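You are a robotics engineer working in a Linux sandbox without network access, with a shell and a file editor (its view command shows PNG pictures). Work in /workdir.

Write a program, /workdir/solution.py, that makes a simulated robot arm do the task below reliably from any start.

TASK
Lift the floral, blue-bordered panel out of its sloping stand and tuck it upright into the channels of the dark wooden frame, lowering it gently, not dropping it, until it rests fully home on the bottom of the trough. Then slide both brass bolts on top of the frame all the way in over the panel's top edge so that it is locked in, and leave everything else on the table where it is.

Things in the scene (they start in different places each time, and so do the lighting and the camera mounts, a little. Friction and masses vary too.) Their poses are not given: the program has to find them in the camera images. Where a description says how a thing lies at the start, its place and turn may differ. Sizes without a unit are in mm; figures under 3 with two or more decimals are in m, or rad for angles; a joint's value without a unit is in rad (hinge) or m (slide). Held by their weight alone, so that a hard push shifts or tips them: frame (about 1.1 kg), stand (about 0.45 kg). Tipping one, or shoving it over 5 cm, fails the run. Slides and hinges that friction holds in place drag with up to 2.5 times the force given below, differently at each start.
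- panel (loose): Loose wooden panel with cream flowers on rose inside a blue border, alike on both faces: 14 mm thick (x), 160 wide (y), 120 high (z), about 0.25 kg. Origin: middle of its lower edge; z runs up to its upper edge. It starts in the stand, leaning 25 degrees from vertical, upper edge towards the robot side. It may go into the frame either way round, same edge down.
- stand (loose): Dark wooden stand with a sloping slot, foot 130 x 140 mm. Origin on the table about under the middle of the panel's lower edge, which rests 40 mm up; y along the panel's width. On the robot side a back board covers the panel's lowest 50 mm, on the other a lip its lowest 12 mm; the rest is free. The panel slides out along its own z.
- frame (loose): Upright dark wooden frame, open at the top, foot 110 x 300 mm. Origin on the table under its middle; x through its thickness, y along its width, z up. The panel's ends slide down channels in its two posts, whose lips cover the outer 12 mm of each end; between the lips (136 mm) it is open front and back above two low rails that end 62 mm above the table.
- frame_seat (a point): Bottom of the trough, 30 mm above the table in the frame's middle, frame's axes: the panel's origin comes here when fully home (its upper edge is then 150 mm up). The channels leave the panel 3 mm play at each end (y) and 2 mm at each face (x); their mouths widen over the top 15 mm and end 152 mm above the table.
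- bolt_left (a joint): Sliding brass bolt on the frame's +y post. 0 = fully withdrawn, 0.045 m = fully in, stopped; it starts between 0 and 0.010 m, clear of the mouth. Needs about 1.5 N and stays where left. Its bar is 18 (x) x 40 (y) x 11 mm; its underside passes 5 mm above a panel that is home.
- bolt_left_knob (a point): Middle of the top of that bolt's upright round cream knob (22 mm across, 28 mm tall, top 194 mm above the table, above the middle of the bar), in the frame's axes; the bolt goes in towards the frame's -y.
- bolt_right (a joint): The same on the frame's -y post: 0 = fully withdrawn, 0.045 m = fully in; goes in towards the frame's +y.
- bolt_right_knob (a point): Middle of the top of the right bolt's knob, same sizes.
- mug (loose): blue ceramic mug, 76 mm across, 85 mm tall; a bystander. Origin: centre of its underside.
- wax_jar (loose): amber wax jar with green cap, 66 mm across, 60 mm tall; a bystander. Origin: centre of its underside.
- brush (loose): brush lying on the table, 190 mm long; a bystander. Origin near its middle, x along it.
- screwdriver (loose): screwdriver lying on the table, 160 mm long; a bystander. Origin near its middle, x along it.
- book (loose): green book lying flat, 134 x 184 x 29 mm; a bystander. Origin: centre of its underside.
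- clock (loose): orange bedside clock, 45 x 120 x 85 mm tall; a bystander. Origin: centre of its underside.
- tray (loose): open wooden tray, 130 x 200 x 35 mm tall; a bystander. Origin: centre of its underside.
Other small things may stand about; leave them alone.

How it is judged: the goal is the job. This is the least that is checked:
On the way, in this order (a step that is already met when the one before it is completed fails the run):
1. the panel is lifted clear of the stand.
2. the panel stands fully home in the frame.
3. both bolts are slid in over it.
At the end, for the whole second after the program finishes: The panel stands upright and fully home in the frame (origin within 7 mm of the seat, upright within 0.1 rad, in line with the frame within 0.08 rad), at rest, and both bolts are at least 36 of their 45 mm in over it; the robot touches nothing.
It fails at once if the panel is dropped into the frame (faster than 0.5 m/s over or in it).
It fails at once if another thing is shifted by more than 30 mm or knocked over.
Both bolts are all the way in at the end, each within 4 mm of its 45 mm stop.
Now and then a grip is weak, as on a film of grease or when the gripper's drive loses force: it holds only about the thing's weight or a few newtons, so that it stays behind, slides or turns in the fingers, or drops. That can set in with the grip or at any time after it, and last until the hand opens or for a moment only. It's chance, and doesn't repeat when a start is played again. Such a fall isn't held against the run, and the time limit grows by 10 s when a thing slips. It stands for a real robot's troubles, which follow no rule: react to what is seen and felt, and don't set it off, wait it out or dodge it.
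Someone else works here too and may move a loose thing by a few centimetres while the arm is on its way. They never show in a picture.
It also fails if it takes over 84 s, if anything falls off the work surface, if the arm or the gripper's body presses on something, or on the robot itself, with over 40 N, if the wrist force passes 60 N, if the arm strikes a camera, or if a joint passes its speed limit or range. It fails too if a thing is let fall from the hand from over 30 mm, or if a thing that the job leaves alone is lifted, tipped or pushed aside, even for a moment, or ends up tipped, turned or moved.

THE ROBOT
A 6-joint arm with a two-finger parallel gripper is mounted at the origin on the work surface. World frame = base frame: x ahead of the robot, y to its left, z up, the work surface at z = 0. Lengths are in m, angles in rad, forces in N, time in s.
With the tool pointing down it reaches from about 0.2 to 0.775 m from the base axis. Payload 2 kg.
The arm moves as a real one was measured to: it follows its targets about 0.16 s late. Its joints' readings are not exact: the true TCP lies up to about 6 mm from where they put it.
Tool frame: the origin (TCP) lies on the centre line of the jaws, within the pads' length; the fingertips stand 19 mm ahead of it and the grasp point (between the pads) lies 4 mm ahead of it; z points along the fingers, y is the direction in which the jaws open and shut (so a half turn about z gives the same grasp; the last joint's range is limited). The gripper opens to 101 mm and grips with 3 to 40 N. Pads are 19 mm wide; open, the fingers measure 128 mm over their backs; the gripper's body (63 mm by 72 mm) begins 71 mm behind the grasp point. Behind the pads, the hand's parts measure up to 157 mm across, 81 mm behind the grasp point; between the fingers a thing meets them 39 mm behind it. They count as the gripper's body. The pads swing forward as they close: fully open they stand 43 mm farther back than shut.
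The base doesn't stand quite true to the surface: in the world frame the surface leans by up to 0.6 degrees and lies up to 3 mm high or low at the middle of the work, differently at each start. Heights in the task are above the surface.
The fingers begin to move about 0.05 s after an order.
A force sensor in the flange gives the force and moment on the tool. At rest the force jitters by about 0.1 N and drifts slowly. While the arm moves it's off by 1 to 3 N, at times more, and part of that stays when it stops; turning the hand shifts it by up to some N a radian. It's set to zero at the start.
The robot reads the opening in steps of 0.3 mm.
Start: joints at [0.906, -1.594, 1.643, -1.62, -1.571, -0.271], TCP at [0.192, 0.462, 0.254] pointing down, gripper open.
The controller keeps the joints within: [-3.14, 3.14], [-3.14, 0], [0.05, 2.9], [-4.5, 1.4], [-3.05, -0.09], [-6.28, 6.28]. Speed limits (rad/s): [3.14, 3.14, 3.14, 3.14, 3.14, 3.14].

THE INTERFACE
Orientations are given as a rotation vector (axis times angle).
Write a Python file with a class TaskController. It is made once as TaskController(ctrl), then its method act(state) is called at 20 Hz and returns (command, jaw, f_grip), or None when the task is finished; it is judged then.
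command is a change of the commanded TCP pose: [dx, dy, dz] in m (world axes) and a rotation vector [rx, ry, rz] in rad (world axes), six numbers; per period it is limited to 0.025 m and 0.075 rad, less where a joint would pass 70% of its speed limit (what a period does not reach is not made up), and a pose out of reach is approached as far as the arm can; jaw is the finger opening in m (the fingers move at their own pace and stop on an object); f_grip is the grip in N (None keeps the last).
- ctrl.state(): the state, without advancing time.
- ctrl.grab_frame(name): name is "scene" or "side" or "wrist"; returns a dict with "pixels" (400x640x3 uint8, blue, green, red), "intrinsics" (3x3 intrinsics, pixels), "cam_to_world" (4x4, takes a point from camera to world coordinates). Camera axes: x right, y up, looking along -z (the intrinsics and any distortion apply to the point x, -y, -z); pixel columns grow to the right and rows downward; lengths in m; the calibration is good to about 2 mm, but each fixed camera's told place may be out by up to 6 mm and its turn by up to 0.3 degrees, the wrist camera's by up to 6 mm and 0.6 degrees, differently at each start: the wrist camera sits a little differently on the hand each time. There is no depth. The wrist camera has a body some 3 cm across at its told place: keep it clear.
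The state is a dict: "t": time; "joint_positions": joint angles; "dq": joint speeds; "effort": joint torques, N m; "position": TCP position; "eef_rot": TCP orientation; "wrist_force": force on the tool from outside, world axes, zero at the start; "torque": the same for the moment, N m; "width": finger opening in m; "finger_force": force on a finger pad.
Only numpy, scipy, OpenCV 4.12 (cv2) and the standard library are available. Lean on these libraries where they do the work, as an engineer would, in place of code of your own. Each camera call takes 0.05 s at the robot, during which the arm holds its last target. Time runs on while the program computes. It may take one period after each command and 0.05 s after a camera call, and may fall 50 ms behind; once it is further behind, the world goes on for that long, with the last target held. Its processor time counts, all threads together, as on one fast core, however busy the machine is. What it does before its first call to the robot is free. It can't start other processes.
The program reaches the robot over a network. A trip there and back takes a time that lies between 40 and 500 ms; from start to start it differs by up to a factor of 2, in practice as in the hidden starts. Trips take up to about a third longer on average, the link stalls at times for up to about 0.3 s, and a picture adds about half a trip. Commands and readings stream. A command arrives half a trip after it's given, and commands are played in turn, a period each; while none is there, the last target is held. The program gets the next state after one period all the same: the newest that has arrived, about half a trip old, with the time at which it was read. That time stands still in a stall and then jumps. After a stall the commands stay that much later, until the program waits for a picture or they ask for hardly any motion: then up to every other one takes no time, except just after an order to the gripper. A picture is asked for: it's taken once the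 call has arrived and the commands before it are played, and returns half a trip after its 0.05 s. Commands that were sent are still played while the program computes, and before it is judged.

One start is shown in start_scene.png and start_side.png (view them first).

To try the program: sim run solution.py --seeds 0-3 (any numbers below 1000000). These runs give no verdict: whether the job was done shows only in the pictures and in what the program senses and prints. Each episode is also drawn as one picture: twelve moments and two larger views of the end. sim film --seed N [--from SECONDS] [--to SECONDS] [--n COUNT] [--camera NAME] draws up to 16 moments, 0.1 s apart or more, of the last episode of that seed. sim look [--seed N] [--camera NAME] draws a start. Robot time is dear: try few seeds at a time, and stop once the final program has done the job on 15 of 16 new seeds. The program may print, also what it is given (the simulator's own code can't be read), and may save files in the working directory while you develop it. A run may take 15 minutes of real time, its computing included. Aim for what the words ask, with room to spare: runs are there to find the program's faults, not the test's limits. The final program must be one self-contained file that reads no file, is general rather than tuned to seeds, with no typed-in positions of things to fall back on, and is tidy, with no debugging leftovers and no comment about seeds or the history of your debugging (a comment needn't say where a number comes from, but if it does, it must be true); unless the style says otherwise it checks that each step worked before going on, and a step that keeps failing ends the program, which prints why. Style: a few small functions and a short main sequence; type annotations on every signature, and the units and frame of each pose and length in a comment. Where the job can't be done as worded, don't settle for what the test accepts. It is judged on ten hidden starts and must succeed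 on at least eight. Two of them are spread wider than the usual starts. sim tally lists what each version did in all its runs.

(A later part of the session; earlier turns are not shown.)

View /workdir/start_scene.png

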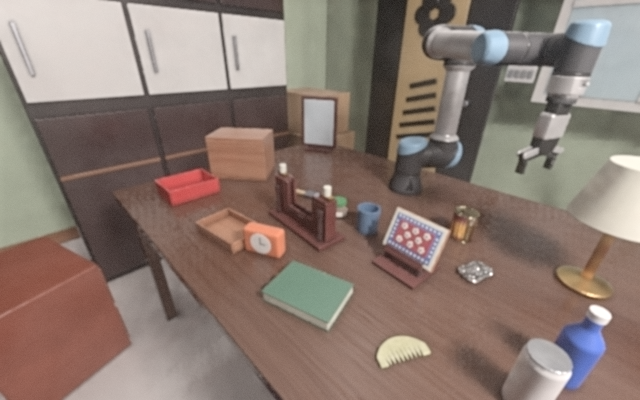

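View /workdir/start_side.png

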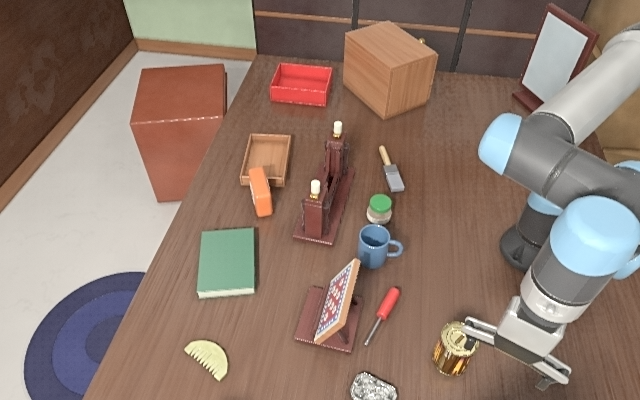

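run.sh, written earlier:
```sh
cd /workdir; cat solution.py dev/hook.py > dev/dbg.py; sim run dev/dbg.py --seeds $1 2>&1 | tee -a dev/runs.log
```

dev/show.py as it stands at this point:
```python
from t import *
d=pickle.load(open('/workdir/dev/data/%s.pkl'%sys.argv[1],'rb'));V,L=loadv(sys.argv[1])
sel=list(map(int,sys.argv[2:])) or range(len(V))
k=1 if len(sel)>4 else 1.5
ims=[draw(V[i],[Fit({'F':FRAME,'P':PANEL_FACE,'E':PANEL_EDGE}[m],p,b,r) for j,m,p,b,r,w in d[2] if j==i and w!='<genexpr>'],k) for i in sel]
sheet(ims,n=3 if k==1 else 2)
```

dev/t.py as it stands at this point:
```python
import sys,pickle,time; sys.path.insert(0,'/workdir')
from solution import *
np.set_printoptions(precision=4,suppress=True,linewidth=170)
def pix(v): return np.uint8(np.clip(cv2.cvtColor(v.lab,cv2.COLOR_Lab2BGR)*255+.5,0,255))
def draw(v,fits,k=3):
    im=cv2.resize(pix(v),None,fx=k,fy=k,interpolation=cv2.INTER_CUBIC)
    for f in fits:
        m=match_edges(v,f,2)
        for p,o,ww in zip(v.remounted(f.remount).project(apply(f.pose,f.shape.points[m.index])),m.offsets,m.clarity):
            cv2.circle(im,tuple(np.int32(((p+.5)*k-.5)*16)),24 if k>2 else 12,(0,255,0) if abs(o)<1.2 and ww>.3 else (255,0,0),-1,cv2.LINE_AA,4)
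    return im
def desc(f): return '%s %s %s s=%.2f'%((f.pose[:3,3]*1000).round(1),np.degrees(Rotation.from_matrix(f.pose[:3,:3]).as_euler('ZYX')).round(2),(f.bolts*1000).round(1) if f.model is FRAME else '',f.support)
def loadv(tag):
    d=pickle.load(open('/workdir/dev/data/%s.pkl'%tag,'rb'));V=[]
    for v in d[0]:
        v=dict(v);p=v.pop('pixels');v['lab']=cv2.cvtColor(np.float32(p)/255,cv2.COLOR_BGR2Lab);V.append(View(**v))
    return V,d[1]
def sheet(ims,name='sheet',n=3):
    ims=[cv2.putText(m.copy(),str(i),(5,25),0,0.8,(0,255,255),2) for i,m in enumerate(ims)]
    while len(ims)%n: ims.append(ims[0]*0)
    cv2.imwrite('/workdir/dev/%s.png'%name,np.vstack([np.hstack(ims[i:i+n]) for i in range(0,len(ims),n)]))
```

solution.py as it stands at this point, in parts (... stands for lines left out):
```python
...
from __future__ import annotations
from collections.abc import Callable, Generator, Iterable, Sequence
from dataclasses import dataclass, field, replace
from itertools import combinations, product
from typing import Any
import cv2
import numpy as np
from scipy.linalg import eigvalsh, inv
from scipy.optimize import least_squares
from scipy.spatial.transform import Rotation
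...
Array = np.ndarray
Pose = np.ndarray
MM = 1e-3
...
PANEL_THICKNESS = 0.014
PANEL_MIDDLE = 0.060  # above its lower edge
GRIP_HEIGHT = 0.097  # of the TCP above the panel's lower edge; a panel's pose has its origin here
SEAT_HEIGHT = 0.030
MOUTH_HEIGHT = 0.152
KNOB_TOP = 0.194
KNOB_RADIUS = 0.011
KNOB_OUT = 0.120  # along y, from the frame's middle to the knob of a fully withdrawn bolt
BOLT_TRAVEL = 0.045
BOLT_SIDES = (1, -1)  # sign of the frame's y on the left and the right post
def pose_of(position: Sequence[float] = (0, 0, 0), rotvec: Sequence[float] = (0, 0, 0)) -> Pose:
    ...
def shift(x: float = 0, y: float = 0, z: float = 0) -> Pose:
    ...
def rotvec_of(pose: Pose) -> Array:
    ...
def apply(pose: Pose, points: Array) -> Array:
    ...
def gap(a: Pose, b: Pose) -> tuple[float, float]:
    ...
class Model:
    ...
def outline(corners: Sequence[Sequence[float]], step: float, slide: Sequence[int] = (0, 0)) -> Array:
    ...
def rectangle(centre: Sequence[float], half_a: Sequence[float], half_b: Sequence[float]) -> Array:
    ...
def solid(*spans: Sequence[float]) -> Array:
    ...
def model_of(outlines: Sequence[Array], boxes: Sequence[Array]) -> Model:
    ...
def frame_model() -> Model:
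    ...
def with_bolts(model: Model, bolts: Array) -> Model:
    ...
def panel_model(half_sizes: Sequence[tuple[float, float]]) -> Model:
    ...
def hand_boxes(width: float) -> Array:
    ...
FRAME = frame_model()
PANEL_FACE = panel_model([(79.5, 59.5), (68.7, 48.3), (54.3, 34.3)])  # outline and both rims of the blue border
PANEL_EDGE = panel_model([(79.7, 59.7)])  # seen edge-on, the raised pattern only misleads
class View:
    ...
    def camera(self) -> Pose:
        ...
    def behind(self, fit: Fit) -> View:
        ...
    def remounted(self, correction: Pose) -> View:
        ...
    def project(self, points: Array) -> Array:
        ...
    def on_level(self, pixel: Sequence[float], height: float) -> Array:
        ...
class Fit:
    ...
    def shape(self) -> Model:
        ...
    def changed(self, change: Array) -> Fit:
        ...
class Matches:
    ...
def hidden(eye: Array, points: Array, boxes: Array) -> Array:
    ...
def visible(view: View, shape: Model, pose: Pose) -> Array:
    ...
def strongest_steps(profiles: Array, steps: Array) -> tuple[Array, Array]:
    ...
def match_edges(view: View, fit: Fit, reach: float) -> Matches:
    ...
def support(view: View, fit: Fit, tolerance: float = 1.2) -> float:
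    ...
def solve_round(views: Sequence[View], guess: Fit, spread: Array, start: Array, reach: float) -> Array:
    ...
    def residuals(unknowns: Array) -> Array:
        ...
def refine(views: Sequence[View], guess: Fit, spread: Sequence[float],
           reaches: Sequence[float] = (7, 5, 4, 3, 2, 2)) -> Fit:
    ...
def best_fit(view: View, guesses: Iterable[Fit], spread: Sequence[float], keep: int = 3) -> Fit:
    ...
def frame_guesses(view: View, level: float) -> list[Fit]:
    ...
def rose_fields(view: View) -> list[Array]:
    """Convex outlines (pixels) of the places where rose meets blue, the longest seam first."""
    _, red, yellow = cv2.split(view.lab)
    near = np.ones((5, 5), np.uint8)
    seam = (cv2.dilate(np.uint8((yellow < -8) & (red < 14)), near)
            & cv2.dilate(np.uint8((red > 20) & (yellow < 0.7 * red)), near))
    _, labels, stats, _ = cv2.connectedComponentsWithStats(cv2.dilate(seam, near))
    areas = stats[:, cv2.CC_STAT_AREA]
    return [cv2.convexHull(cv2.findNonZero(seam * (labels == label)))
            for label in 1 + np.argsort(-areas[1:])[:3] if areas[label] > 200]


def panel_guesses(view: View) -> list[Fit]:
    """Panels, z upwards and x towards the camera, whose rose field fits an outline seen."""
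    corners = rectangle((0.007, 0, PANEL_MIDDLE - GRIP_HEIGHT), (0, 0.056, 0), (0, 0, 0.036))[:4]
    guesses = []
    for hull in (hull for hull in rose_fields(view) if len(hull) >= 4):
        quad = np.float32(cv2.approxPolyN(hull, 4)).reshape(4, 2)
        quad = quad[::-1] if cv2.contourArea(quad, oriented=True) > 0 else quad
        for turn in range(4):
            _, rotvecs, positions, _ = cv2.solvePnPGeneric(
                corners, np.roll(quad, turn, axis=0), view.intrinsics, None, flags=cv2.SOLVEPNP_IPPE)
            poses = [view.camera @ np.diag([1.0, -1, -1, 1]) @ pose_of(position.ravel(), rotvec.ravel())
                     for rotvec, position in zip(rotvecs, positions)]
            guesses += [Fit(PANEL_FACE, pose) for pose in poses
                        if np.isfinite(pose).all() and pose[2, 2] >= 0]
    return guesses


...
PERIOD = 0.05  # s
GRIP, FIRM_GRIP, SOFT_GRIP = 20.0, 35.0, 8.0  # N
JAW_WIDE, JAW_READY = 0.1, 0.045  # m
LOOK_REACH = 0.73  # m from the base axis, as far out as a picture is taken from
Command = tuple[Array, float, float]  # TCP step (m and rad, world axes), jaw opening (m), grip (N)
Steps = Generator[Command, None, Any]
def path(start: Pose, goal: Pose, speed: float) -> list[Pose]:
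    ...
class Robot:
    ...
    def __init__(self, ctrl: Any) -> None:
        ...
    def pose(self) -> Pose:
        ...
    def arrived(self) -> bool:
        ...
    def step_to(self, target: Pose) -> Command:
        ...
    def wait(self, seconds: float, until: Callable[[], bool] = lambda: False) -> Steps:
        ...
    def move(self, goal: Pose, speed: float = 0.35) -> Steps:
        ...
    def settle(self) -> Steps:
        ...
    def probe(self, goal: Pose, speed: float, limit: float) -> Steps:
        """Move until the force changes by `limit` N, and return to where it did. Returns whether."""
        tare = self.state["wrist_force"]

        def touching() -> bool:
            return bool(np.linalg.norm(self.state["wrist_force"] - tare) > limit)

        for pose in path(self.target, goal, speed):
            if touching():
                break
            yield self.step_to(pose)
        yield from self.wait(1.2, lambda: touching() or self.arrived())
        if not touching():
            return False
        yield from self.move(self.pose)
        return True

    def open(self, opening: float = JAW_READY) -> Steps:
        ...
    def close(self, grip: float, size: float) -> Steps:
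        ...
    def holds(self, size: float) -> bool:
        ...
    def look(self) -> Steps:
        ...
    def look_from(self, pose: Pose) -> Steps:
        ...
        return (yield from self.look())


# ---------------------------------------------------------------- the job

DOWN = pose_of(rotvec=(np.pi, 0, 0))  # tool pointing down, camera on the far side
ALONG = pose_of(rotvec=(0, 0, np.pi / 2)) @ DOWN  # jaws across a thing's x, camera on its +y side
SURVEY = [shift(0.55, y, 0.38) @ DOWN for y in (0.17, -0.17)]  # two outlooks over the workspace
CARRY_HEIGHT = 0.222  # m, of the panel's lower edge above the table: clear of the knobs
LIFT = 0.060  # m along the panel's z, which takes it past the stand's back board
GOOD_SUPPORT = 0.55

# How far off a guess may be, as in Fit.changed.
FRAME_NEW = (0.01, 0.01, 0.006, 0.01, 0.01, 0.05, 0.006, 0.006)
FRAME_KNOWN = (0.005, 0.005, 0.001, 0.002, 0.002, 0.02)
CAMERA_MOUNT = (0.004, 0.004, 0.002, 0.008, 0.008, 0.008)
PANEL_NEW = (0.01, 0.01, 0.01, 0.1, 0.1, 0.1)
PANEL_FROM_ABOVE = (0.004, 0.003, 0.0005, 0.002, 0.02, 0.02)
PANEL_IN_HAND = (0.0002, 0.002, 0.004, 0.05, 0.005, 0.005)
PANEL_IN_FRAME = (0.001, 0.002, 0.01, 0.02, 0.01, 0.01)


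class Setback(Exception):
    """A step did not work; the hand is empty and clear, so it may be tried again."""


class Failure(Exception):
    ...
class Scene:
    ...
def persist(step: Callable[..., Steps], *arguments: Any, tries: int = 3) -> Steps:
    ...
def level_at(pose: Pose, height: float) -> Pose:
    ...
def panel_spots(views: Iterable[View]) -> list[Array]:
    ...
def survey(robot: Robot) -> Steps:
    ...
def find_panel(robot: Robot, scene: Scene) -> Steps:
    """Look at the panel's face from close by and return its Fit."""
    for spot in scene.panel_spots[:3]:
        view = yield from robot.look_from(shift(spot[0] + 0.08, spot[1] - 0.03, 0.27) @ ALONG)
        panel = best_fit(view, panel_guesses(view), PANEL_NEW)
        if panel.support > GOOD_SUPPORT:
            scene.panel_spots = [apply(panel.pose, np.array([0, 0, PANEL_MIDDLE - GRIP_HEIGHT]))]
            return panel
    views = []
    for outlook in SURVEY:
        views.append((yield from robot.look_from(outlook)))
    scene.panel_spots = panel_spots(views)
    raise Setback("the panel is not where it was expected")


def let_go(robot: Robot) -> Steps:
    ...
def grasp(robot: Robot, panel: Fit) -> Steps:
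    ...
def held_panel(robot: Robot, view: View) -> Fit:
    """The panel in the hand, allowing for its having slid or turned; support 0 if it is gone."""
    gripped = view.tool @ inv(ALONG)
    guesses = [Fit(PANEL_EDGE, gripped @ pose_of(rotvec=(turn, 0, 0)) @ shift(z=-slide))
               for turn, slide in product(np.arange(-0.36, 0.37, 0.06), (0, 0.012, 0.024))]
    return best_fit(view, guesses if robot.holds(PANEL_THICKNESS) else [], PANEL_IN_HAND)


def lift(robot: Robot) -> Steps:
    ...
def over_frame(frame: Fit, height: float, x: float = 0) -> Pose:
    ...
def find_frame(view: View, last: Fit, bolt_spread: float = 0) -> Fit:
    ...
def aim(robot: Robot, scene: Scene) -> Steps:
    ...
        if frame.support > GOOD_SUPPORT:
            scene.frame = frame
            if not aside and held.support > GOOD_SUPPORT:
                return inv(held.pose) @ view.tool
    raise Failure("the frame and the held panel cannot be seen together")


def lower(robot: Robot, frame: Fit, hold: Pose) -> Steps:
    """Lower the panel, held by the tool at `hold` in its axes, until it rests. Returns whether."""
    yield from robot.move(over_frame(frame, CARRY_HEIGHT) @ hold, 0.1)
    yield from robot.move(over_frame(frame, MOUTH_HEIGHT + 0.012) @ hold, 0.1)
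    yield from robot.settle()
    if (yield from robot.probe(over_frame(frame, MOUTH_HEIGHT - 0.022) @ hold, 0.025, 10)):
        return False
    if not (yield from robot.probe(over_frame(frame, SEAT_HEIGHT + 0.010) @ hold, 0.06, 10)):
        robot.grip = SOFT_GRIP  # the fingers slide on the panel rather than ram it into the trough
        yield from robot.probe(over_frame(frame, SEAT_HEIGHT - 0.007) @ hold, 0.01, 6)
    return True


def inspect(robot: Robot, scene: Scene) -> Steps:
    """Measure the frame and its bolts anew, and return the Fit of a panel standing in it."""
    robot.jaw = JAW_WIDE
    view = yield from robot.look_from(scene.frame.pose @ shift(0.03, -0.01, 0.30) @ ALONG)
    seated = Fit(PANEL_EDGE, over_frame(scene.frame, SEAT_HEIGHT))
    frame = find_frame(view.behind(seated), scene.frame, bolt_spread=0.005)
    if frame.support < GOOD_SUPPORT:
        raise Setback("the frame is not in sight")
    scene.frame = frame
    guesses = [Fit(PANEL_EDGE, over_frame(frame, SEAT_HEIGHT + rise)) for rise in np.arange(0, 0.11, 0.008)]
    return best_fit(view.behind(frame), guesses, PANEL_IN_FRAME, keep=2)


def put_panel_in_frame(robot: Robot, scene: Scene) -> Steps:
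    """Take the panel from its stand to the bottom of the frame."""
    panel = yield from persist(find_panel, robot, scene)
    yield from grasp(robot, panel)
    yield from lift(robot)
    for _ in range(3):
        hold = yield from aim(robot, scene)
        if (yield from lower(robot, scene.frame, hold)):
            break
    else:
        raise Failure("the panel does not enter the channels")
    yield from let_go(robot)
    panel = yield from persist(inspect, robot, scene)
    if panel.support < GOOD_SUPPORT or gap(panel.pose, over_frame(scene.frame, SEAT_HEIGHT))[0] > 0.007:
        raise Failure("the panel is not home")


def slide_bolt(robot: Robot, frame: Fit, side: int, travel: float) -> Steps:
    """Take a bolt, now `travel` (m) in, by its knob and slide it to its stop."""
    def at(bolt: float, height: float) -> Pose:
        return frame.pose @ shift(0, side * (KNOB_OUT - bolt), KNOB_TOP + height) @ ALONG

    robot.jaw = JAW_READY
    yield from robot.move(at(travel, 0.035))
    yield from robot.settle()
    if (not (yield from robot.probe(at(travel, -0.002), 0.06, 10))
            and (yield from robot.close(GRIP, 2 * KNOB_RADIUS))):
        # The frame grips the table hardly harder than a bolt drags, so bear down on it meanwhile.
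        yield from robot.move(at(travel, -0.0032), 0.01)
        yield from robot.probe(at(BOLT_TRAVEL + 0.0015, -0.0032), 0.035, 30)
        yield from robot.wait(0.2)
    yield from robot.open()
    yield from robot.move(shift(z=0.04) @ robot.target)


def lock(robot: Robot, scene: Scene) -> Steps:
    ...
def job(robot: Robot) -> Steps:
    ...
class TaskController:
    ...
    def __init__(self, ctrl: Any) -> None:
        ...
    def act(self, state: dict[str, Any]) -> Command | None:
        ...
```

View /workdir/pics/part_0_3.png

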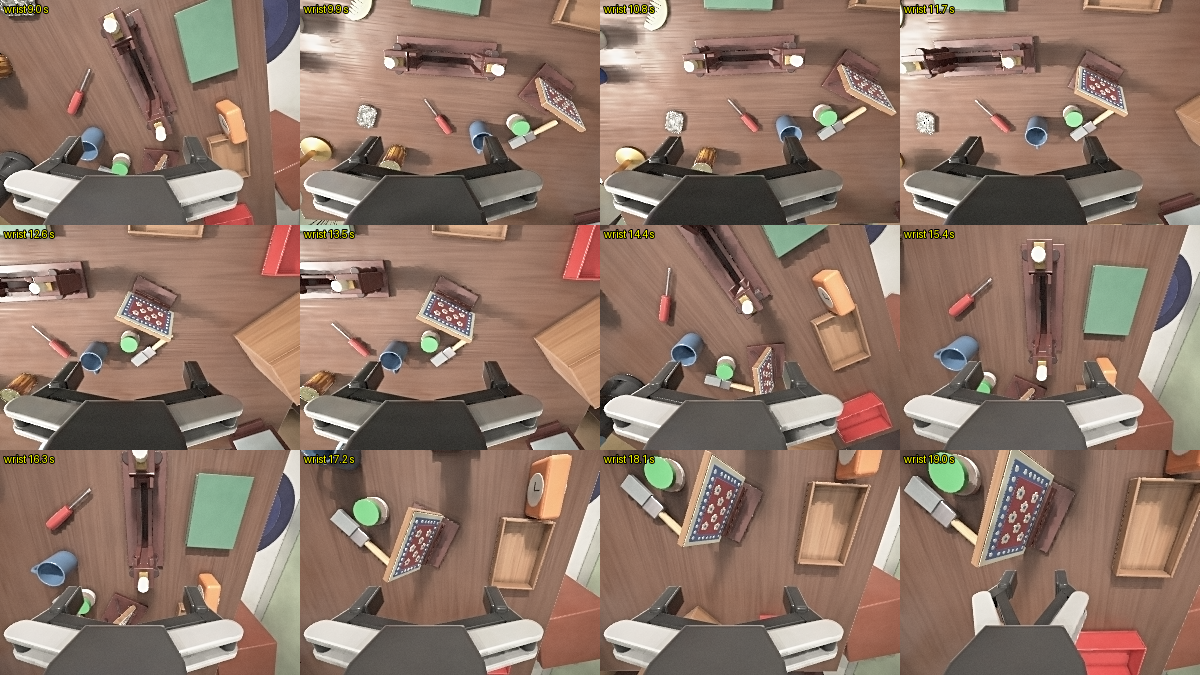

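```bash
cd /workdir; python3 - <<'E'
s=open('solution.py').read()
def rep(a,b):
    global s
    assert s.count(a)==1,a
    s=s.replace(a,b)
rep('''    near = np.ones((5, 5), np.uint8)
    seam = (cv2.dilate(np.uint8((yellow < -8) & (red < 14)), near)
            & cv2.dilate(np.uint8((red > 20) & (yellow < 0.7 * red)), near))
    _, labels, stats, _ = cv2.connectedComponentsWithStats(cv2.dilate(seam, near))
''','''    near = np.ones((7, 7), np.uint8)
    blue = cv2.dilate(np.uint8((yellow < -6) & (red < 12)), near)
    rose = cv2.dilate(np.uint8((red > 18) & (yellow < 0.7 * red)), near)
    seam = blue & rose
    _, labels, stats, _ = cv2.connectedComponentsWithStats(cv2.dilate(seam, near, iterations=2))
''')
rep("if areas[label] > 200]","if areas[label] > 600]")
rep('''            guesses += [Fit(PANEL_FACE, pose) for pose in poses
                        if np.isfinite(pose).all() and pose[2, 2] >= 0]
''','''            guesses += [Fit(PANEL_FACE, pose) for pose in poses
                        if pose[2, 2] >= 0 and -0.04 < pose[2, 3] < 0.25]
''')
rep("shift(0.55, y, 0.38)","shift(0.58, y, 0.39)")
rep("shift(spot[0] + 0.08, spot[1] - 0.03, 0.27)","shift(spot[0] + 0.08, spot[1] - 0.015, 0.28)")
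rep('''PANEL_IN_HAND = (0.0002, 0.002, 0.004, 0.05, 0.005, 0.005)
''','''PANEL_SLID = (0, 0.002, 0.004, 0.05, 0.005, 0.005)
PANEL_HELD = (0.001, 0.002, 0, 0.05, 0.005, 0.005)
''')
rep('''    return best_fit(view, guesses if robot.holds(PANEL_THICKNESS) else [], PANEL_IN_HAND)
''','''    held = best_fit(view, guesses if robot.holds(PANEL_THICKNESS) else [], PANEL_SLID)
    rise = (inv(gripped) @ held.pose)[2, 3]
    if held.support and rise > -0.005:  # too slight a slide for this view to tell from none
        return refine([view], Fit(PANEL_EDGE, held.pose @ shift(z=-rise)), PANEL_HELD, reaches=(3, 2, 2))
    return held
''')
rep('''        """Move until the force changes by `limit` N, and return to where it did. Returns whether."""
        tare = self.state["wrist_force"]

        def touching() -> bool:
            return bool(np.linalg.norm(self.state["wrist_force"] - tare) > limit)

        for pose in path(self.target, goal, speed):
            if touching():
                break
            yield self.step_to(pose)
        yield from self.wait(1.2, lambda: touching() or self.arrived())
        if not touching():
            return False
''','''        """Move to a pose, but stop where the force changes by `limit` N or the hand loses its load.

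        Returns whether it stopped for that.
        """
        tare, width = self.state["wrist_force"], self.state["width"]

        def upset() -> bool:
            lost = self.jaw == 0 and not self.holds(width)
            return lost or bool(np.linalg.norm(self.state["wrist_force"] - tare) > limit)

        for pose in path(self.target, goal, speed):
            if upset():
                break
            yield self.step_to(pose)
        yield from self.wait(1.2, lambda: upset() or self.arrived())
        if not upset():
            return False
''')
a=s.index('def lower(');b=s.index('def slide_bolt(')
s=s[:a]+'''def lower(robot: Robot, frame: Fit, hold: Pose) -> Steps:
    """Lower the panel down the channels until it rests; `hold` is the tool in the panel's axes."""
    if not (yield from robot.probe(over_frame(frame, SEAT_HEIGHT + 0.012) @ hold, 0.05, 10)):
        robot.grip = SOFT_GRIP  # the fingers slide on the panel rather than ram it into the trough
        yield from robot.probe(over_frame(frame, SEAT_HEIGHT - 0.007) @ hold, 0.01, 6)
    yield from let_go(robot)


def enter(robot: Robot, scene: Scene) -> Steps:
    """Bring the panel's lower edge through the mouths. Returns the tool in the panel's axes."""
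    for _ in range(3):
        hold = yield from aim(robot, scene)
        yield from robot.move(over_frame(scene.frame, CARRY_HEIGHT) @ hold, 0.1)
        stopped = ((yield from robot.probe(over_frame(scene.frame, MOUTH_HEIGHT + 0.012) @ hold, 0.07, 10))
                   or (yield from robot.probe(over_frame(scene.frame, MOUTH_HEIGHT - 0.022) @ hold, 0.025, 10)))
        if not stopped:
            return hold
        print("enter: the panel did not go in")
    raise Failure("the panel does not enter the channels")


def inspect(robot: Robot, scene: Scene) -> Steps:
    """Measure the frame and its bolts anew, and return the View."""
    robot.jaw = JAW_WIDE
    view = yield from robot.look_from(scene.frame.pose @ shift(0.03, -0.01, 0.30) @ ALONG)
    seated = Fit(PANEL_EDGE, over_frame(scene.frame, SEAT_HEIGHT))
    frame = find_frame(view.behind(seated), scene.frame, bolt_spread=0.005)
    if frame.support < GOOD_SUPPORT:
        raise Setback("the frame is not in sight")
    scene.frame = frame
    return view


def panel_in_frame(view: View, frame: Fit) -> Fit:
    """The panel, at whatever height it stands in the channels."""
    guesses = [Fit(PANEL_EDGE, over_frame(frame, height)) for height in np.arange(SEAT_HEIGHT, 0.14, 0.008)]
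    return best_fit(view.behind(frame), guesses, PANEL_IN_FRAME)


def put_panel_in_frame(robot: Robot, scene: Scene) -> Steps:
    """Take the panel from its stand to the bottom of the frame."""
    panel = yield from persist(find_panel, robot, scene)
    yield from grasp(robot, panel)
    yield from lift(robot)
    hold = yield from enter(robot, scene)
    yield from lower(robot, scene.frame, hold)
    view = yield from persist(inspect, robot, scene)
    panel = panel_in_frame(view, scene.frame)
    if panel.support < GOOD_SUPPORT or gap(panel.pose, over_frame(scene.frame, SEAT_HEIGHT))[0] > 0.007:
        raise Failure("the panel is not home")


'''+s[b:]
open('solution.py','w').write(s)
E
bash dev/run.sh 3-10
```

```text
seed 3: ran (38.87 s, 1.91 s of it while the program computed)
  peaks (forces smoothed over 0.04 s; joint_speed as a share of its limit): {'wrist_N': 40.73, 'joint_speed': 0.59}; upsets: ['frame was moved 25 mm at 7.3 s']
  printed:
      0.0 tag c23f t0 0.25
      5.2   v1 <genexpr> F [618.2 144.1  -0.8] [ 2.8 -0.4 -0.3] [4.9 5.7] s=0.76
      5.2   v1 <genexpr> F [542.9 -49.2  -0.7] [-41.1   0.5  -0.1] [8.5 4.5] s=0.28
      8.0   v2 survey F [604.2 144.2  -3.6] [ 2.1  2.6 -0.9] [4.  6.2] s=0.18 mount [ 6.5 -7.   0.9] [-1.02 -2.95  0.65]
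      8.0 survey: the views of the frame disagree
     12.8   v4 <genexpr> F [604.9 167.   -7. ] [ 2.9 -0.7 -0.8] [5.4 1.7] s=0.81
     12.8   v4 <genexpr> F [534.1 -44.1   9.4] [-34.3   1.5  -2.5] [8.4 4.7] s=0.29
     15.6   v5 survey F [607.6 166.5   3.2] [ 1.9 -0.9  0.3] [6.1 7.5] s=0.66 mount [-1.9  1.2 -0. ] [0.21 0.65 0.82]
     18.1   v6 find_panel P [ 505.7 -173.6  131.7] [-26.5 -24.2   0.5]  s=0.81
     19.8   v7 grasp P [ 505.5 -174.7  132. ] [-26.4 -25.7   0.6]  s=0.92
     21.2   probe grasp False left 0.0 peak [-1.8  0.9  0.3] ff 0 w 45.1
     23.4   v8 held_panel P [  0.   -0.4 -14.4] [-1.1 -0.6 -0.2]  s=0.77
     25.5   probe lift False left 0.0 peak [ 0.1 -0.7  2.1] ff 21 w 13.4
     26.6 put_panel_in_frame: the panel slipped in the fingers
     28.2   v9 find_panel P [ 505.7 -172.5  131.6] [-26.8 -25.5   0.6]  s=0.81
     29.9   v10 grasp P [ 504.4 -172.9  134.3] [-26.5 -27.    0.6]  s=0.90
     31.3   probe grasp False left 0.0 peak [-1.2 -0.  -1.3] ff 0 w 45.1
     33.5   v11 held_panel P [ -0.   -0.5 -18.3] [-0.5 -0.4 -0.3]  s=0.77
     34.6   probe lift True left 31.4 peak [-10.9   6.3  42.1] ff 26 w 13.4
     35.6 put_panel_in_frame: the panel slipped in the fingers
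     37.3   v12 find_panel P [410.  -90.   40.1] [-27.  -62.5   1.3]  s=0.73
     37.3 Stopped: the panel lies too flat for the gripper to take it.
seed 4: ran (28.92 s, 1.26 s of it while the program computed)
  peaks (forces smoothed over 0.04 s; joint_speed as a share of its limit): {'wrist_N': 20.91, 'joint_speed': 0.55}
  printed:
      0.0 tag fcd2 t0 0.2
      5.0   v1 <genexpr> F [576.1 -49.2   3.1] [-9.8 -0.5  0.4] [ 6.  12.8] s=0.67
      5.0   v1 <genexpr> F [565.8 -49.7  -0.6] [-9.6  0.5  0.1] [ 7.5 10.2] s=0.84
      7.6   v2 survey F [571.5 -52.5   0.3] [-10.7  -0.5  -0.3] [ 6.9 11.4] s=0.65 mount [-2.8 -0.  -0.6] [-0.07  0.91  1.12]
      9.8   v3 find_panel P [491.5 258.7 129.9] [-15.9 -25.3   1.1]  s=0.89
     11.3   v4 grasp P [492.7 257.9 131.8] [-15.2 -25.8   0.7]  s=0.85
     12.6   probe grasp False left 0.0 peak [-0.8 -0.6  1. ] ff 0 w 45.1
     14.7   v5 held_panel P [ 0.  -0.7 -0.7] [-0.9 -0.3 -0.1]  s=0.82
     14.7   v5 held_panel P [ 0.5 -0.7  0. ] [-0.6 -0.2 -0.1]  s=0.85
     18.3   v6 held_panel P [-0.  -0.9 -1.9] [-0.6 -0.4  0.1]  s=0.86
     18.3   v6 held_panel P [ 0.6 -0.7  0. ] [-0.5 -0.2  0. ]  s=0.87
     18.3   v6 find_frame F [571.7 -52.4   0. ] [-10.8  -0.6  -0.3] [ 6.9 11.4] s=0.62
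     19.9   probe enter False left 0.0 peak [-1.1  1.5  0.2] ff 20 w 13.4
     21.6   probe enter False left 0.0 peak [1.  0.6 0.7] ff 20 w 13.4
     23.9   probe lower False left 0.0 peak [ 1.3  0.6 -0.1] ff 20 w 13.4
     25.3   probe lower True left 10.5 peak [-4.4  1.4 22.2] ff 11 w 13.8
     27.4   v7 find_frame F [572.  -51.1   0.2] [-10.7  -0.6  -0.2] [ 8.2 10.6] s=0.68
     27.4   v7 panel_in_frame P [ 2.8 -0.1 22.5] [-0.1  1.8  0.3]  s=0.90
     27.4 Stopped: the panel is not home.
seed 5: ran (49.11 s, 1.36 s of it while the program computed)
  peaks (forces smoothed over 0.04 s; joint_speed as a share of its limit): {'wrist_N': 19.77, 'joint_speed': 0.67}
  printed:
      0.0 tag 6e74 t0 0.3
      5.4   v1 <genexpr> F [495.6 -77.6  -2.4] [-11.9  -0.1   0.4] [2.5 7.8] s=0.71
      5.4   v1 <genexpr> F [490.9 -77.1  -7.9] [-11.7  -0.1  -0.4] [2.8 4.1] s=0.88
      8.2   v2 survey F [489.6 -75.   -3. ] [-12.4  -0.2   0.4] [2.3 7.3] s=0.70 mount [-4.7 -1.9 -1.4] [0.1  0.24 0.5 ]
     10.7   v3 find_panel P [534.1 285.6 132.7] [ -7.6 -35.1   1.4]  s=0.60
     12.5   v4 grasp P [535.6 285.  133.7] [ -6.7 -31.    0.8]  s=0.55
     15.6   probe grasp False left 0.0 peak [-0.1  1.6  0.7] ff 0 w 45.1
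     18.0   v5 held_panel P [-0.  -0.1 -1.4] [-0.5 -0.3  0.1]  s=0.89
     18.0   v5 held_panel P [0.2 0.  0. ] [-0.5 -0.3  0. ]  s=0.89
     21.9   v6 held_panel P [-0.   0.   0.3] [-0.8 -0.3  0.1]  s=0.92
     21.9   v6 held_panel P [0.2 0.  0. ] [-0.6 -0.3  0.1]  s=0.92
     21.9   v6 find_frame F [489.4 -74.7  -3.2] [-12.5  -0.1   0.4] [2.3 7.3] s=0.89
     23.5   probe enter False left 0.0 peak [-2.4  0.2  0.3] ff 20 w 13.4
     25.4   probe enter False left 0.0 peak [ 1.7 -1.3  1.7] ff 20 w 13.4
     27.8   probe lower False left 0.0 peak [ 0.4  0.9 -0.9] ff 20 w 13.4
     29.2   probe lower True left 10.8 peak [-5.   2.4 22.6] ff 11 w 13.8
     31.6   v7 find_frame F [489.  -74.7  -3.4] [-12.4  -0.1   0.4] [2.2 6.8] s=0.79
     31.6   v7 panel_in_frame P [-1.3  1.2  4.2] [-0.2 -0.5  0.3]  s=0.96
     34.4   probe slide_bolt False left 0.0 peak [-0.8  0.2  1.7] ff 0 w 45.1
     37.9   probe slide_bolt False left 0.0 peak [-2.9  4.4 13.5] ff 18 w 21.0
     41.8   probe slide_bolt False left 0.0 peak [-1.   0.7  1.5] ff 0 w 45.1
     45.1   probe slide_bolt False left 0.0 peak [-4.3 -2.  14.2] ff 18 w 21.0
     47.6   v8 find_frame F [489.4 -74.5  -2.3] [-12.4  -0.1   0.4] [45.  44.8] s=0.79
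     47.6 Done: the panel is home and both bolts are in.
seed 6: ran (45.57 s, 1.32 s of it while the program computed)
  peaks (forces smoothed over 0.04 s; joint_speed as a share of its limit): {'wrist_N': 20.4, 'joint_speed': 0.63}
  printed:
      0.0 tag df89 t0 0.2167
      5.1   v1 <genexpr> F [511.5 214.7   2.1] [11.   0.2 -0.3] [2.2 2.7] s=0.75
      5.1   v1 <genexpr> F [142.5 215.3  -1. ] [-64.1   0.1   0. ] [45. 45.] s=0.53
      7.9   v2 survey F [516.1 215.2   8.8] [9.8 0.1 0.3] [2.2 7.9] s=0.78 mount [-1.4 -1.5  0.1] [0.04 0.49 0.95]
     10.6   v3 find_panel P [ 538.4 -219.4  140.4] [ -9.9 -22.8   0.4]  s=0.85
     12.2   v4 grasp P [ 535.8 -220.4  140. ] [ -9.3 -25.    0.2]  s=0.95
     13.5   probe grasp False left 0.0 peak [ 0.7 -0.4 -1.3] ff 0 w 45.1
     15.7   v5 held_panel P [ 0.  -0.4 -4.5] [-0.7 -0.5  0. ]  s=0.88
     15.7   v5 held_panel P [ 0.9 -0.1  0. ] [-0.4 -0.1 -0.1]  s=0.88
     19.7   v6 held_panel P [ 0.  -0.5 -4.4] [-0.7 -0.5  0.3]  s=0.94
     19.7   v6 held_panel P [ 0.7 -0.3  0. ] [-0.5 -0.3  0.2]  s=0.89
     19.7   v6 find_frame F [515.8 215.2   8.5] [9.9 0.2 0.3] [2.2 7.9] s=0.84
     21.4   probe enter False left 0.0 peak [ 0.6  1.3 -0.8] ff 21 w 13.4
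     23.2   probe enter False left 0.0 peak [ 0.   0.9 -1.3] ff 21 w 13.4
     25.5   probe lower False left 0.0 peak [ 0.7  1.9 -0.1] ff 21 w 13.4
     26.8   probe lower True left 11.9 peak [-5.9 -1.3 24. ] ff 11 w 13.8
     29.0   v7 find_frame F [516.3 215.3   8.7] [ 9.8 -0.   0.3] [2.3 7.8] s=0.80
     29.0   v7 panel_in_frame P [-1.1  1.1  3.7] [-0.4  0.4  0.1]  s=0.91
     31.6   probe slide_bolt False left 0.0 peak [-0.3  1.7 -0.8] ff 0 w 45.1
     35.0   probe slide_bolt False left 0.0 peak [-4.1  0.7 12.3] ff 19 w 20.6
     38.5   probe slide_bolt False left 0.0 peak [-0.3  0.6  2. ] ff 0 w 45.1
     41.9   probe slide_bolt False left 0.0 peak [-3.8 -4.2 12.1] ff 19 w 21.0
     44.1   v8 find_frame F [516.2 215.4   8.5] [ 9.8 -0.   0.3] [44.9 44.9] s=0.77
     44.1 Done: the panel is home and both bolts are in.
seed 7: ran (55.18 s, 1.62 s of it while the program computed)
  peaks (forces smoothed over 0.04 s; joint_speed as a share of its limit): {'wrist_N': 21.99, 'joint_speed': 0.65}
  printed:
      0.0 tag c922 t0 0.2833
      5.3   v1 <genexpr> F [494.  214.    5.8] [-5.8  0.2  0.2] [4.6 4.7] s=0.84
      5.3   v1 <genexpr> F [508.6  51.2   2.1] [36.5  0.4  0.3] [59.7 47. ] s=0.41
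      8.1   v2 survey F [498.4 215.9   5. ] [-7.  -0.4  0.6] [4.4 4.9] s=0.82 mount [-0.3  1.6 -0.1] [0.22 0.57 1.16]
     10.5   v3 find_panel P [558.6 -50.8 132.3] [ 10.1 -25.3   0. ]  s=0.89
     12.4   v4 grasp P [558.3 -52.  135.1] [  9.9 -25.9   0.4]  s=0.83
     13.8   probe grasp False left 0.0 peak [-1.8  0.8  1.3] ff 0 w 45.1
     16.1   v5 held_panel P [-545.6  148.5   54.8] [-11.2  25.5  -5.2]  s=0.00
     17.3 put_panel_in_frame: the panel slipped in the fingers
     18.8   v6 find_panel P [558.7 -50.7 132.4] [  9.9 -25.7  -0.1]  s=0.88
     20.4   v7 grasp P [558.8 -50.9 133.4] [  9.6 -26.4  -0. ]  s=0.85
     21.9   probe grasp False left 0.0 peak [-0.7  0.8  1. ] ff 0 w 45.1
     24.3   v8 held_panel P [-0.  -0.7  0.1] [-1.  -0.2  0.3]  s=0.79
     24.3   v8 held_panel P [ 0.2 -0.8  0. ] [-0.8 -0.2  0.3]  s=0.81
     27.7   v9 held_panel P [ 0.  -0.5  1.4] [-1.1 -0.1  0.5]  s=0.84
     27.7   v9 held_panel P [ 0.1 -0.6 -0. ] [-0.9 -0.2  0.6]  s=0.80
     27.7   v9 find_frame F [498.  216.1   4. ] [-7.2 -0.3  0.6] [4.4 4.9] s=0.82
     29.4   probe enter False left 0.0 peak [ 0.1  2.6 -0.7] ff 19 w 13.4
     31.3   probe enter False left 0.0 peak [-1.1  0.   1.2] ff 19 w 13.4
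     33.7   probe lower False left 0.0 peak [ 1.7 -0.5 -1.4] ff 19 w 13.4
     35.1   probe lower True left 10.9 peak [-5.3 -3.3 23.3] ff 11 w 13.8
     37.5   v10 find_frame F [498.2 215.7   4.4] [-7.  -0.4  0.6] [4.4 4.1] s=0.84
     37.5   v10 panel_in_frame P [0.  0.7 4.7] [-0.3  0.3  1.1]  s=0.91
     40.2   probe slide_bolt False left 0.0 peak [-0.4 -0.1  1.7] ff 0 w 45.1
     43.7   probe slide_bolt False left 0.0 peak [-1.7  7.1  8.5] ff 19 w 21.0
     47.7   probe slide_bolt False left 0.0 peak [0.5 0.3 2.5] ff 0 w 45.1
     51.2   probe slide_bolt False left 0.0 peak [-6.8 -1.6 16. ] ff 19 w 21.0
     53.6   v11 find_frame F [499.  216.7   4.2] [-6.9 -0.5  0.5] [45.1 43.8] s=0.80
     53.6 Done: the panel is home and both bolts are in.
seed 8: ran (31.82 s, 1.24 s of it while the program computed)
  peaks (forces smoothed over 0.04 s; joint_speed as a share of its limit): {'wrist_N': 19.86, 'joint_speed': 0.61}
  printed:
      0.0 tag f984 t0 0.3083
      5.5   v1 <genexpr> F [422.3 404.5  16.7] [33.4 -0.2  0.4] [38.4 35.7] s=0.21
      5.5   v1 <genexpr> F [ 612.  -223.5   -1.3] [ 7.8  0.2 -1.1] [0.3 6.8] s=0.83
      8.5   v2 survey F [ 613.5 -221.     1.6] [ 7.2  0.1 -0.3] [1.8 7.7] s=0.75 mount [1.1 2.  0.5] [0.5  0.12 0.55]
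     11.0   v3 find_panel P [517.  177.4 132.7] [ -2.8 -25.1   0.3]  s=0.91
     12.7   v4 grasp P [516.8 177.  132.7] [ -2.5 -25.2   0.1]  s=0.95
     14.2   probe grasp False left 0.0 peak [-1.9 -0.1  0.1] ff 0 w 45.1
     16.5   v5 held_panel P [ 0.   0.5 -1.2] [-0.9 -0.2 -0.4]  s=0.92
     16.5   v5 held_panel P [0.5 0.6 0. ] [-0.6 -0.2 -0.4]  s=0.92
     20.6   v6 held_panel P [ 0.  -0.1 -1.6] [-0.9 -0.3  0.1]  s=0.95
     20.6   v6 held_panel P [0.7 0.1 0. ] [-0.5 -0.2  0.1]  s=0.95
     20.6   v6 find_frame F [ 612.8 -220.9   -0.2] [ 7.1  0.2 -0.2] [1.8 7.7] s=0.83
     22.3   probe enter False left 0.0 peak [0.3 0.6 1.3] ff 21 w 13.4
     24.1   probe enter False left 0.0 peak [ 1.4 -0.7  0.4] ff 21 w 13.4
     26.5   probe lower False left 0.0 peak [-0.4  1.6 -0.7] ff 21 w 13.4
     27.8   probe lower True left 12.1 peak [-4.4  2.9 20.5] ff 11 w 13.8
     30.2   v7 find_frame F [ 612.3 -219.9   -4.4] [ 7.2  0.1 -0.2] [1.9 2.1] s=0.71
     30.2   v7 panel_in_frame P [-0.8 -1.3  6.9] [-0.5  0.3 -0.3]  s=0.86
     30.2 Stopped: the panel is not home.
seed 9: ran (44.71 s, 1.27 s of it while the program computed)
  peaks (forces smoothed over 0.04 s; joint_speed as a share of its limit): {'wrist_N': 22.09, 'joint_speed': 0.67}
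  printed:
      0.0 tag 90cb t0 0.1917
      5.0   v1 <genexpr> F [638.3 160.8   0.4] [ 7.6 -0.1 -0.2] [ 7.1 10. ] s=0.69
      5.0   v1 <genexpr> F [667.4 -40.6  -8.8] [11.5 -0.   0.1] [17.8 -7.1] s=0.42
      7.8   v2 survey F [635.5 164.2   1.7] [ 6.8  0.2 -0.2] [8.2 9.7] s=0.65 mount [-1.2 -2.2 -0.6] [ 0.28 -0.21  0.82]
      9.9   v3 find_panel P [666.8 -87.8 132.5] [  3.6 -23.5  -1. ]  s=0.88
     11.3   v4 grasp P [667.2 -87.9 132.6] [  3.4 -25.   -0.7]  s=0.86
     14.3   probe grasp False left 0.0 peak [-1.2 -1.3 -0.7] ff 0 w 45.1
     16.4   v5 held_panel P [ 0.  -1.3 -7.1] [-0.6 -0.6  0.6]  s=0.91
     19.6   v6 held_panel P [-0.  -0.8 -2.5] [-1.  -0.5  0.4]  s=0.89
     19.6   v6 held_panel P [ 0.9 -0.6  0. ] [-0.5 -0.5  0.4]  s=0.89
     19.6   v6 find_frame F [635.3 164.3   1.5] [ 6.7  0.2 -0.1] [8.2 9.7] s=0.70
     21.2   probe enter False left 0.0 peak [-0.5  1.6  0.9] ff 20 w 13.4
     22.9   probe enter False left 0.0 peak [ 0.9 -0.2  3. ] ff 20 w 13.4
     25.2   probe lower False left 0.0 peak [1.7 0.1 0.8] ff 20 w 13.4
     26.7   probe lower True left 9.5 peak [-5.  -0.7 19.7] ff 11 w 13.8
     28.7   v7 find_frame F [635.1 163.9   1.3] [ 6.9  0.2 -0.2] [8.1 9.3] s=0.73
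     28.7   v7 panel_in_frame P [-2.  -0.2  1. ] [ 0.1  0.  -0.2]  s=0.93
     31.2   probe slide_bolt False left 0.0 peak [-0.4 -0.6  1. ] ff 0 w 45.1
     34.4   probe slide_bolt False left 0.0 peak [-3.2  2.5  8.9] ff 19 w 21.0
     37.9   probe slide_bolt False left 0.0 peak [0.9 1.2 1.6] ff 0 w 45.1
     41.1   probe slide_bolt False left 0.0 peak [-3.7 -7.3  9.6] ff 19 w 21.0
     43.3   v8 find_frame F [635.1 164.2   2.4] [ 6.8  0.3 -0.2] [44.9 45.2] s=0.61
     43.3 Done: the panel is home and both bolts are in.
seed 10: ran (16.0 s, 1.12 s of it while the program computed)
  peaks (forces smoothed over 0.04 s; joint_speed as a share of its limit): {'wrist_N': 1.0, 'joint_speed': 0.25}
  printed:
      0.0 tag 7da9 t0 0.2083
      5.0   v1 <genexpr> F [509.1 259.2  -3.6] [24.5 -1.  -0.7] [16.5 13.3] s=0.33
      5.0   v1 <genexpr> F [ 524.5 -149.4  -24. ] [27.6  0.7  0.6] [28.1 41. ] s=0.27
      5.0 survey: the frame is not in sight
      9.7   v3 <genexpr> F [512.2 257.3  -0.8] [24.8 -1.6 -0.6] [19.2 16.2] s=0.32
      9.7   v3 <genexpr> F [ 532.3 -148.    -5.8] [23.6  0.1  0.1] [35.2 41.2] s=0.32
      9.7 survey: the frame is not in sight
     14.3   v5 <genexpr> F [508.3 260.6  -7.7] [24.8 -1.4 -1. ] [17.  11.3] s=0.35
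     14.3   v5 <genexpr> F [ 524.9 -147.1  -21.3] [27.6 -0.2  0.1] [32.8 38.2] s=0.25
     14.3 survey: the frame is not in sight
     14.3 Stopped: survey failed 3 times.
seed 3 drawn, picture: /workdir/pics/film_15_3.png
seed 4 drawn, picture: /workdir/pics/film_15_4.png
seed 5 drawn, picture: /workdir/pics/film_15_5.png
seed 6 drawn, picture: /workdir/pics/film_15_6.png
seed 7 drawn, picture: /workdir/pics/film_15_7.png
seed 8 drawn, picture: /workdir/pics/film_15_8.png
seed 9 drawn, picture: /workdir/pics/film_15_9.png
seed 10 drawn, picture: /workdir/pics/film_15_10.png
8 run
```

```bash
cd /workdir/dev; cat > show.py <<'E'
from t import *
ims=[];args=sys.argv[1:];k=1 if len(args)>4 else 1.5
for a in args:
    tag,i=a.split(':');i=int(i)
    d=pickle.load(open('/workdir/dev/data/%s.pkl'%tag,'rb'));V,L=loadv(tag)
    fits={}
    for j,m,p,b,r,w in d[2]:
        if j==i and w!='<genexpr>': fits[m]=Fit({'F':FRAME,'P':PANEL_FACE,'E':PANEL_EDGE}[m],p,b,r)
    im=draw(V[i],fits.values(),k);cv2.putText(im,a,(60,25),0,.7,(0,255,255),2);ims.append(im)
sheet(ims,n=3 if k==1 else 2)
E
sed -i 's/        m=match_edges(v,f,2)/        w=v\n        for g in fits:\n            if g is not f: w=w.behind(g)\n        m=match_edges(w,f,2)/' t.py
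python3 show.py 7da9:0 7da9:1 6e74:3 c23f:5 c23f:8 c23f:11 c23f:12 fcd2:7 f984:7 fcd2:6 90cb:8 c922:5
```

View /workdir/dev/sheet.png

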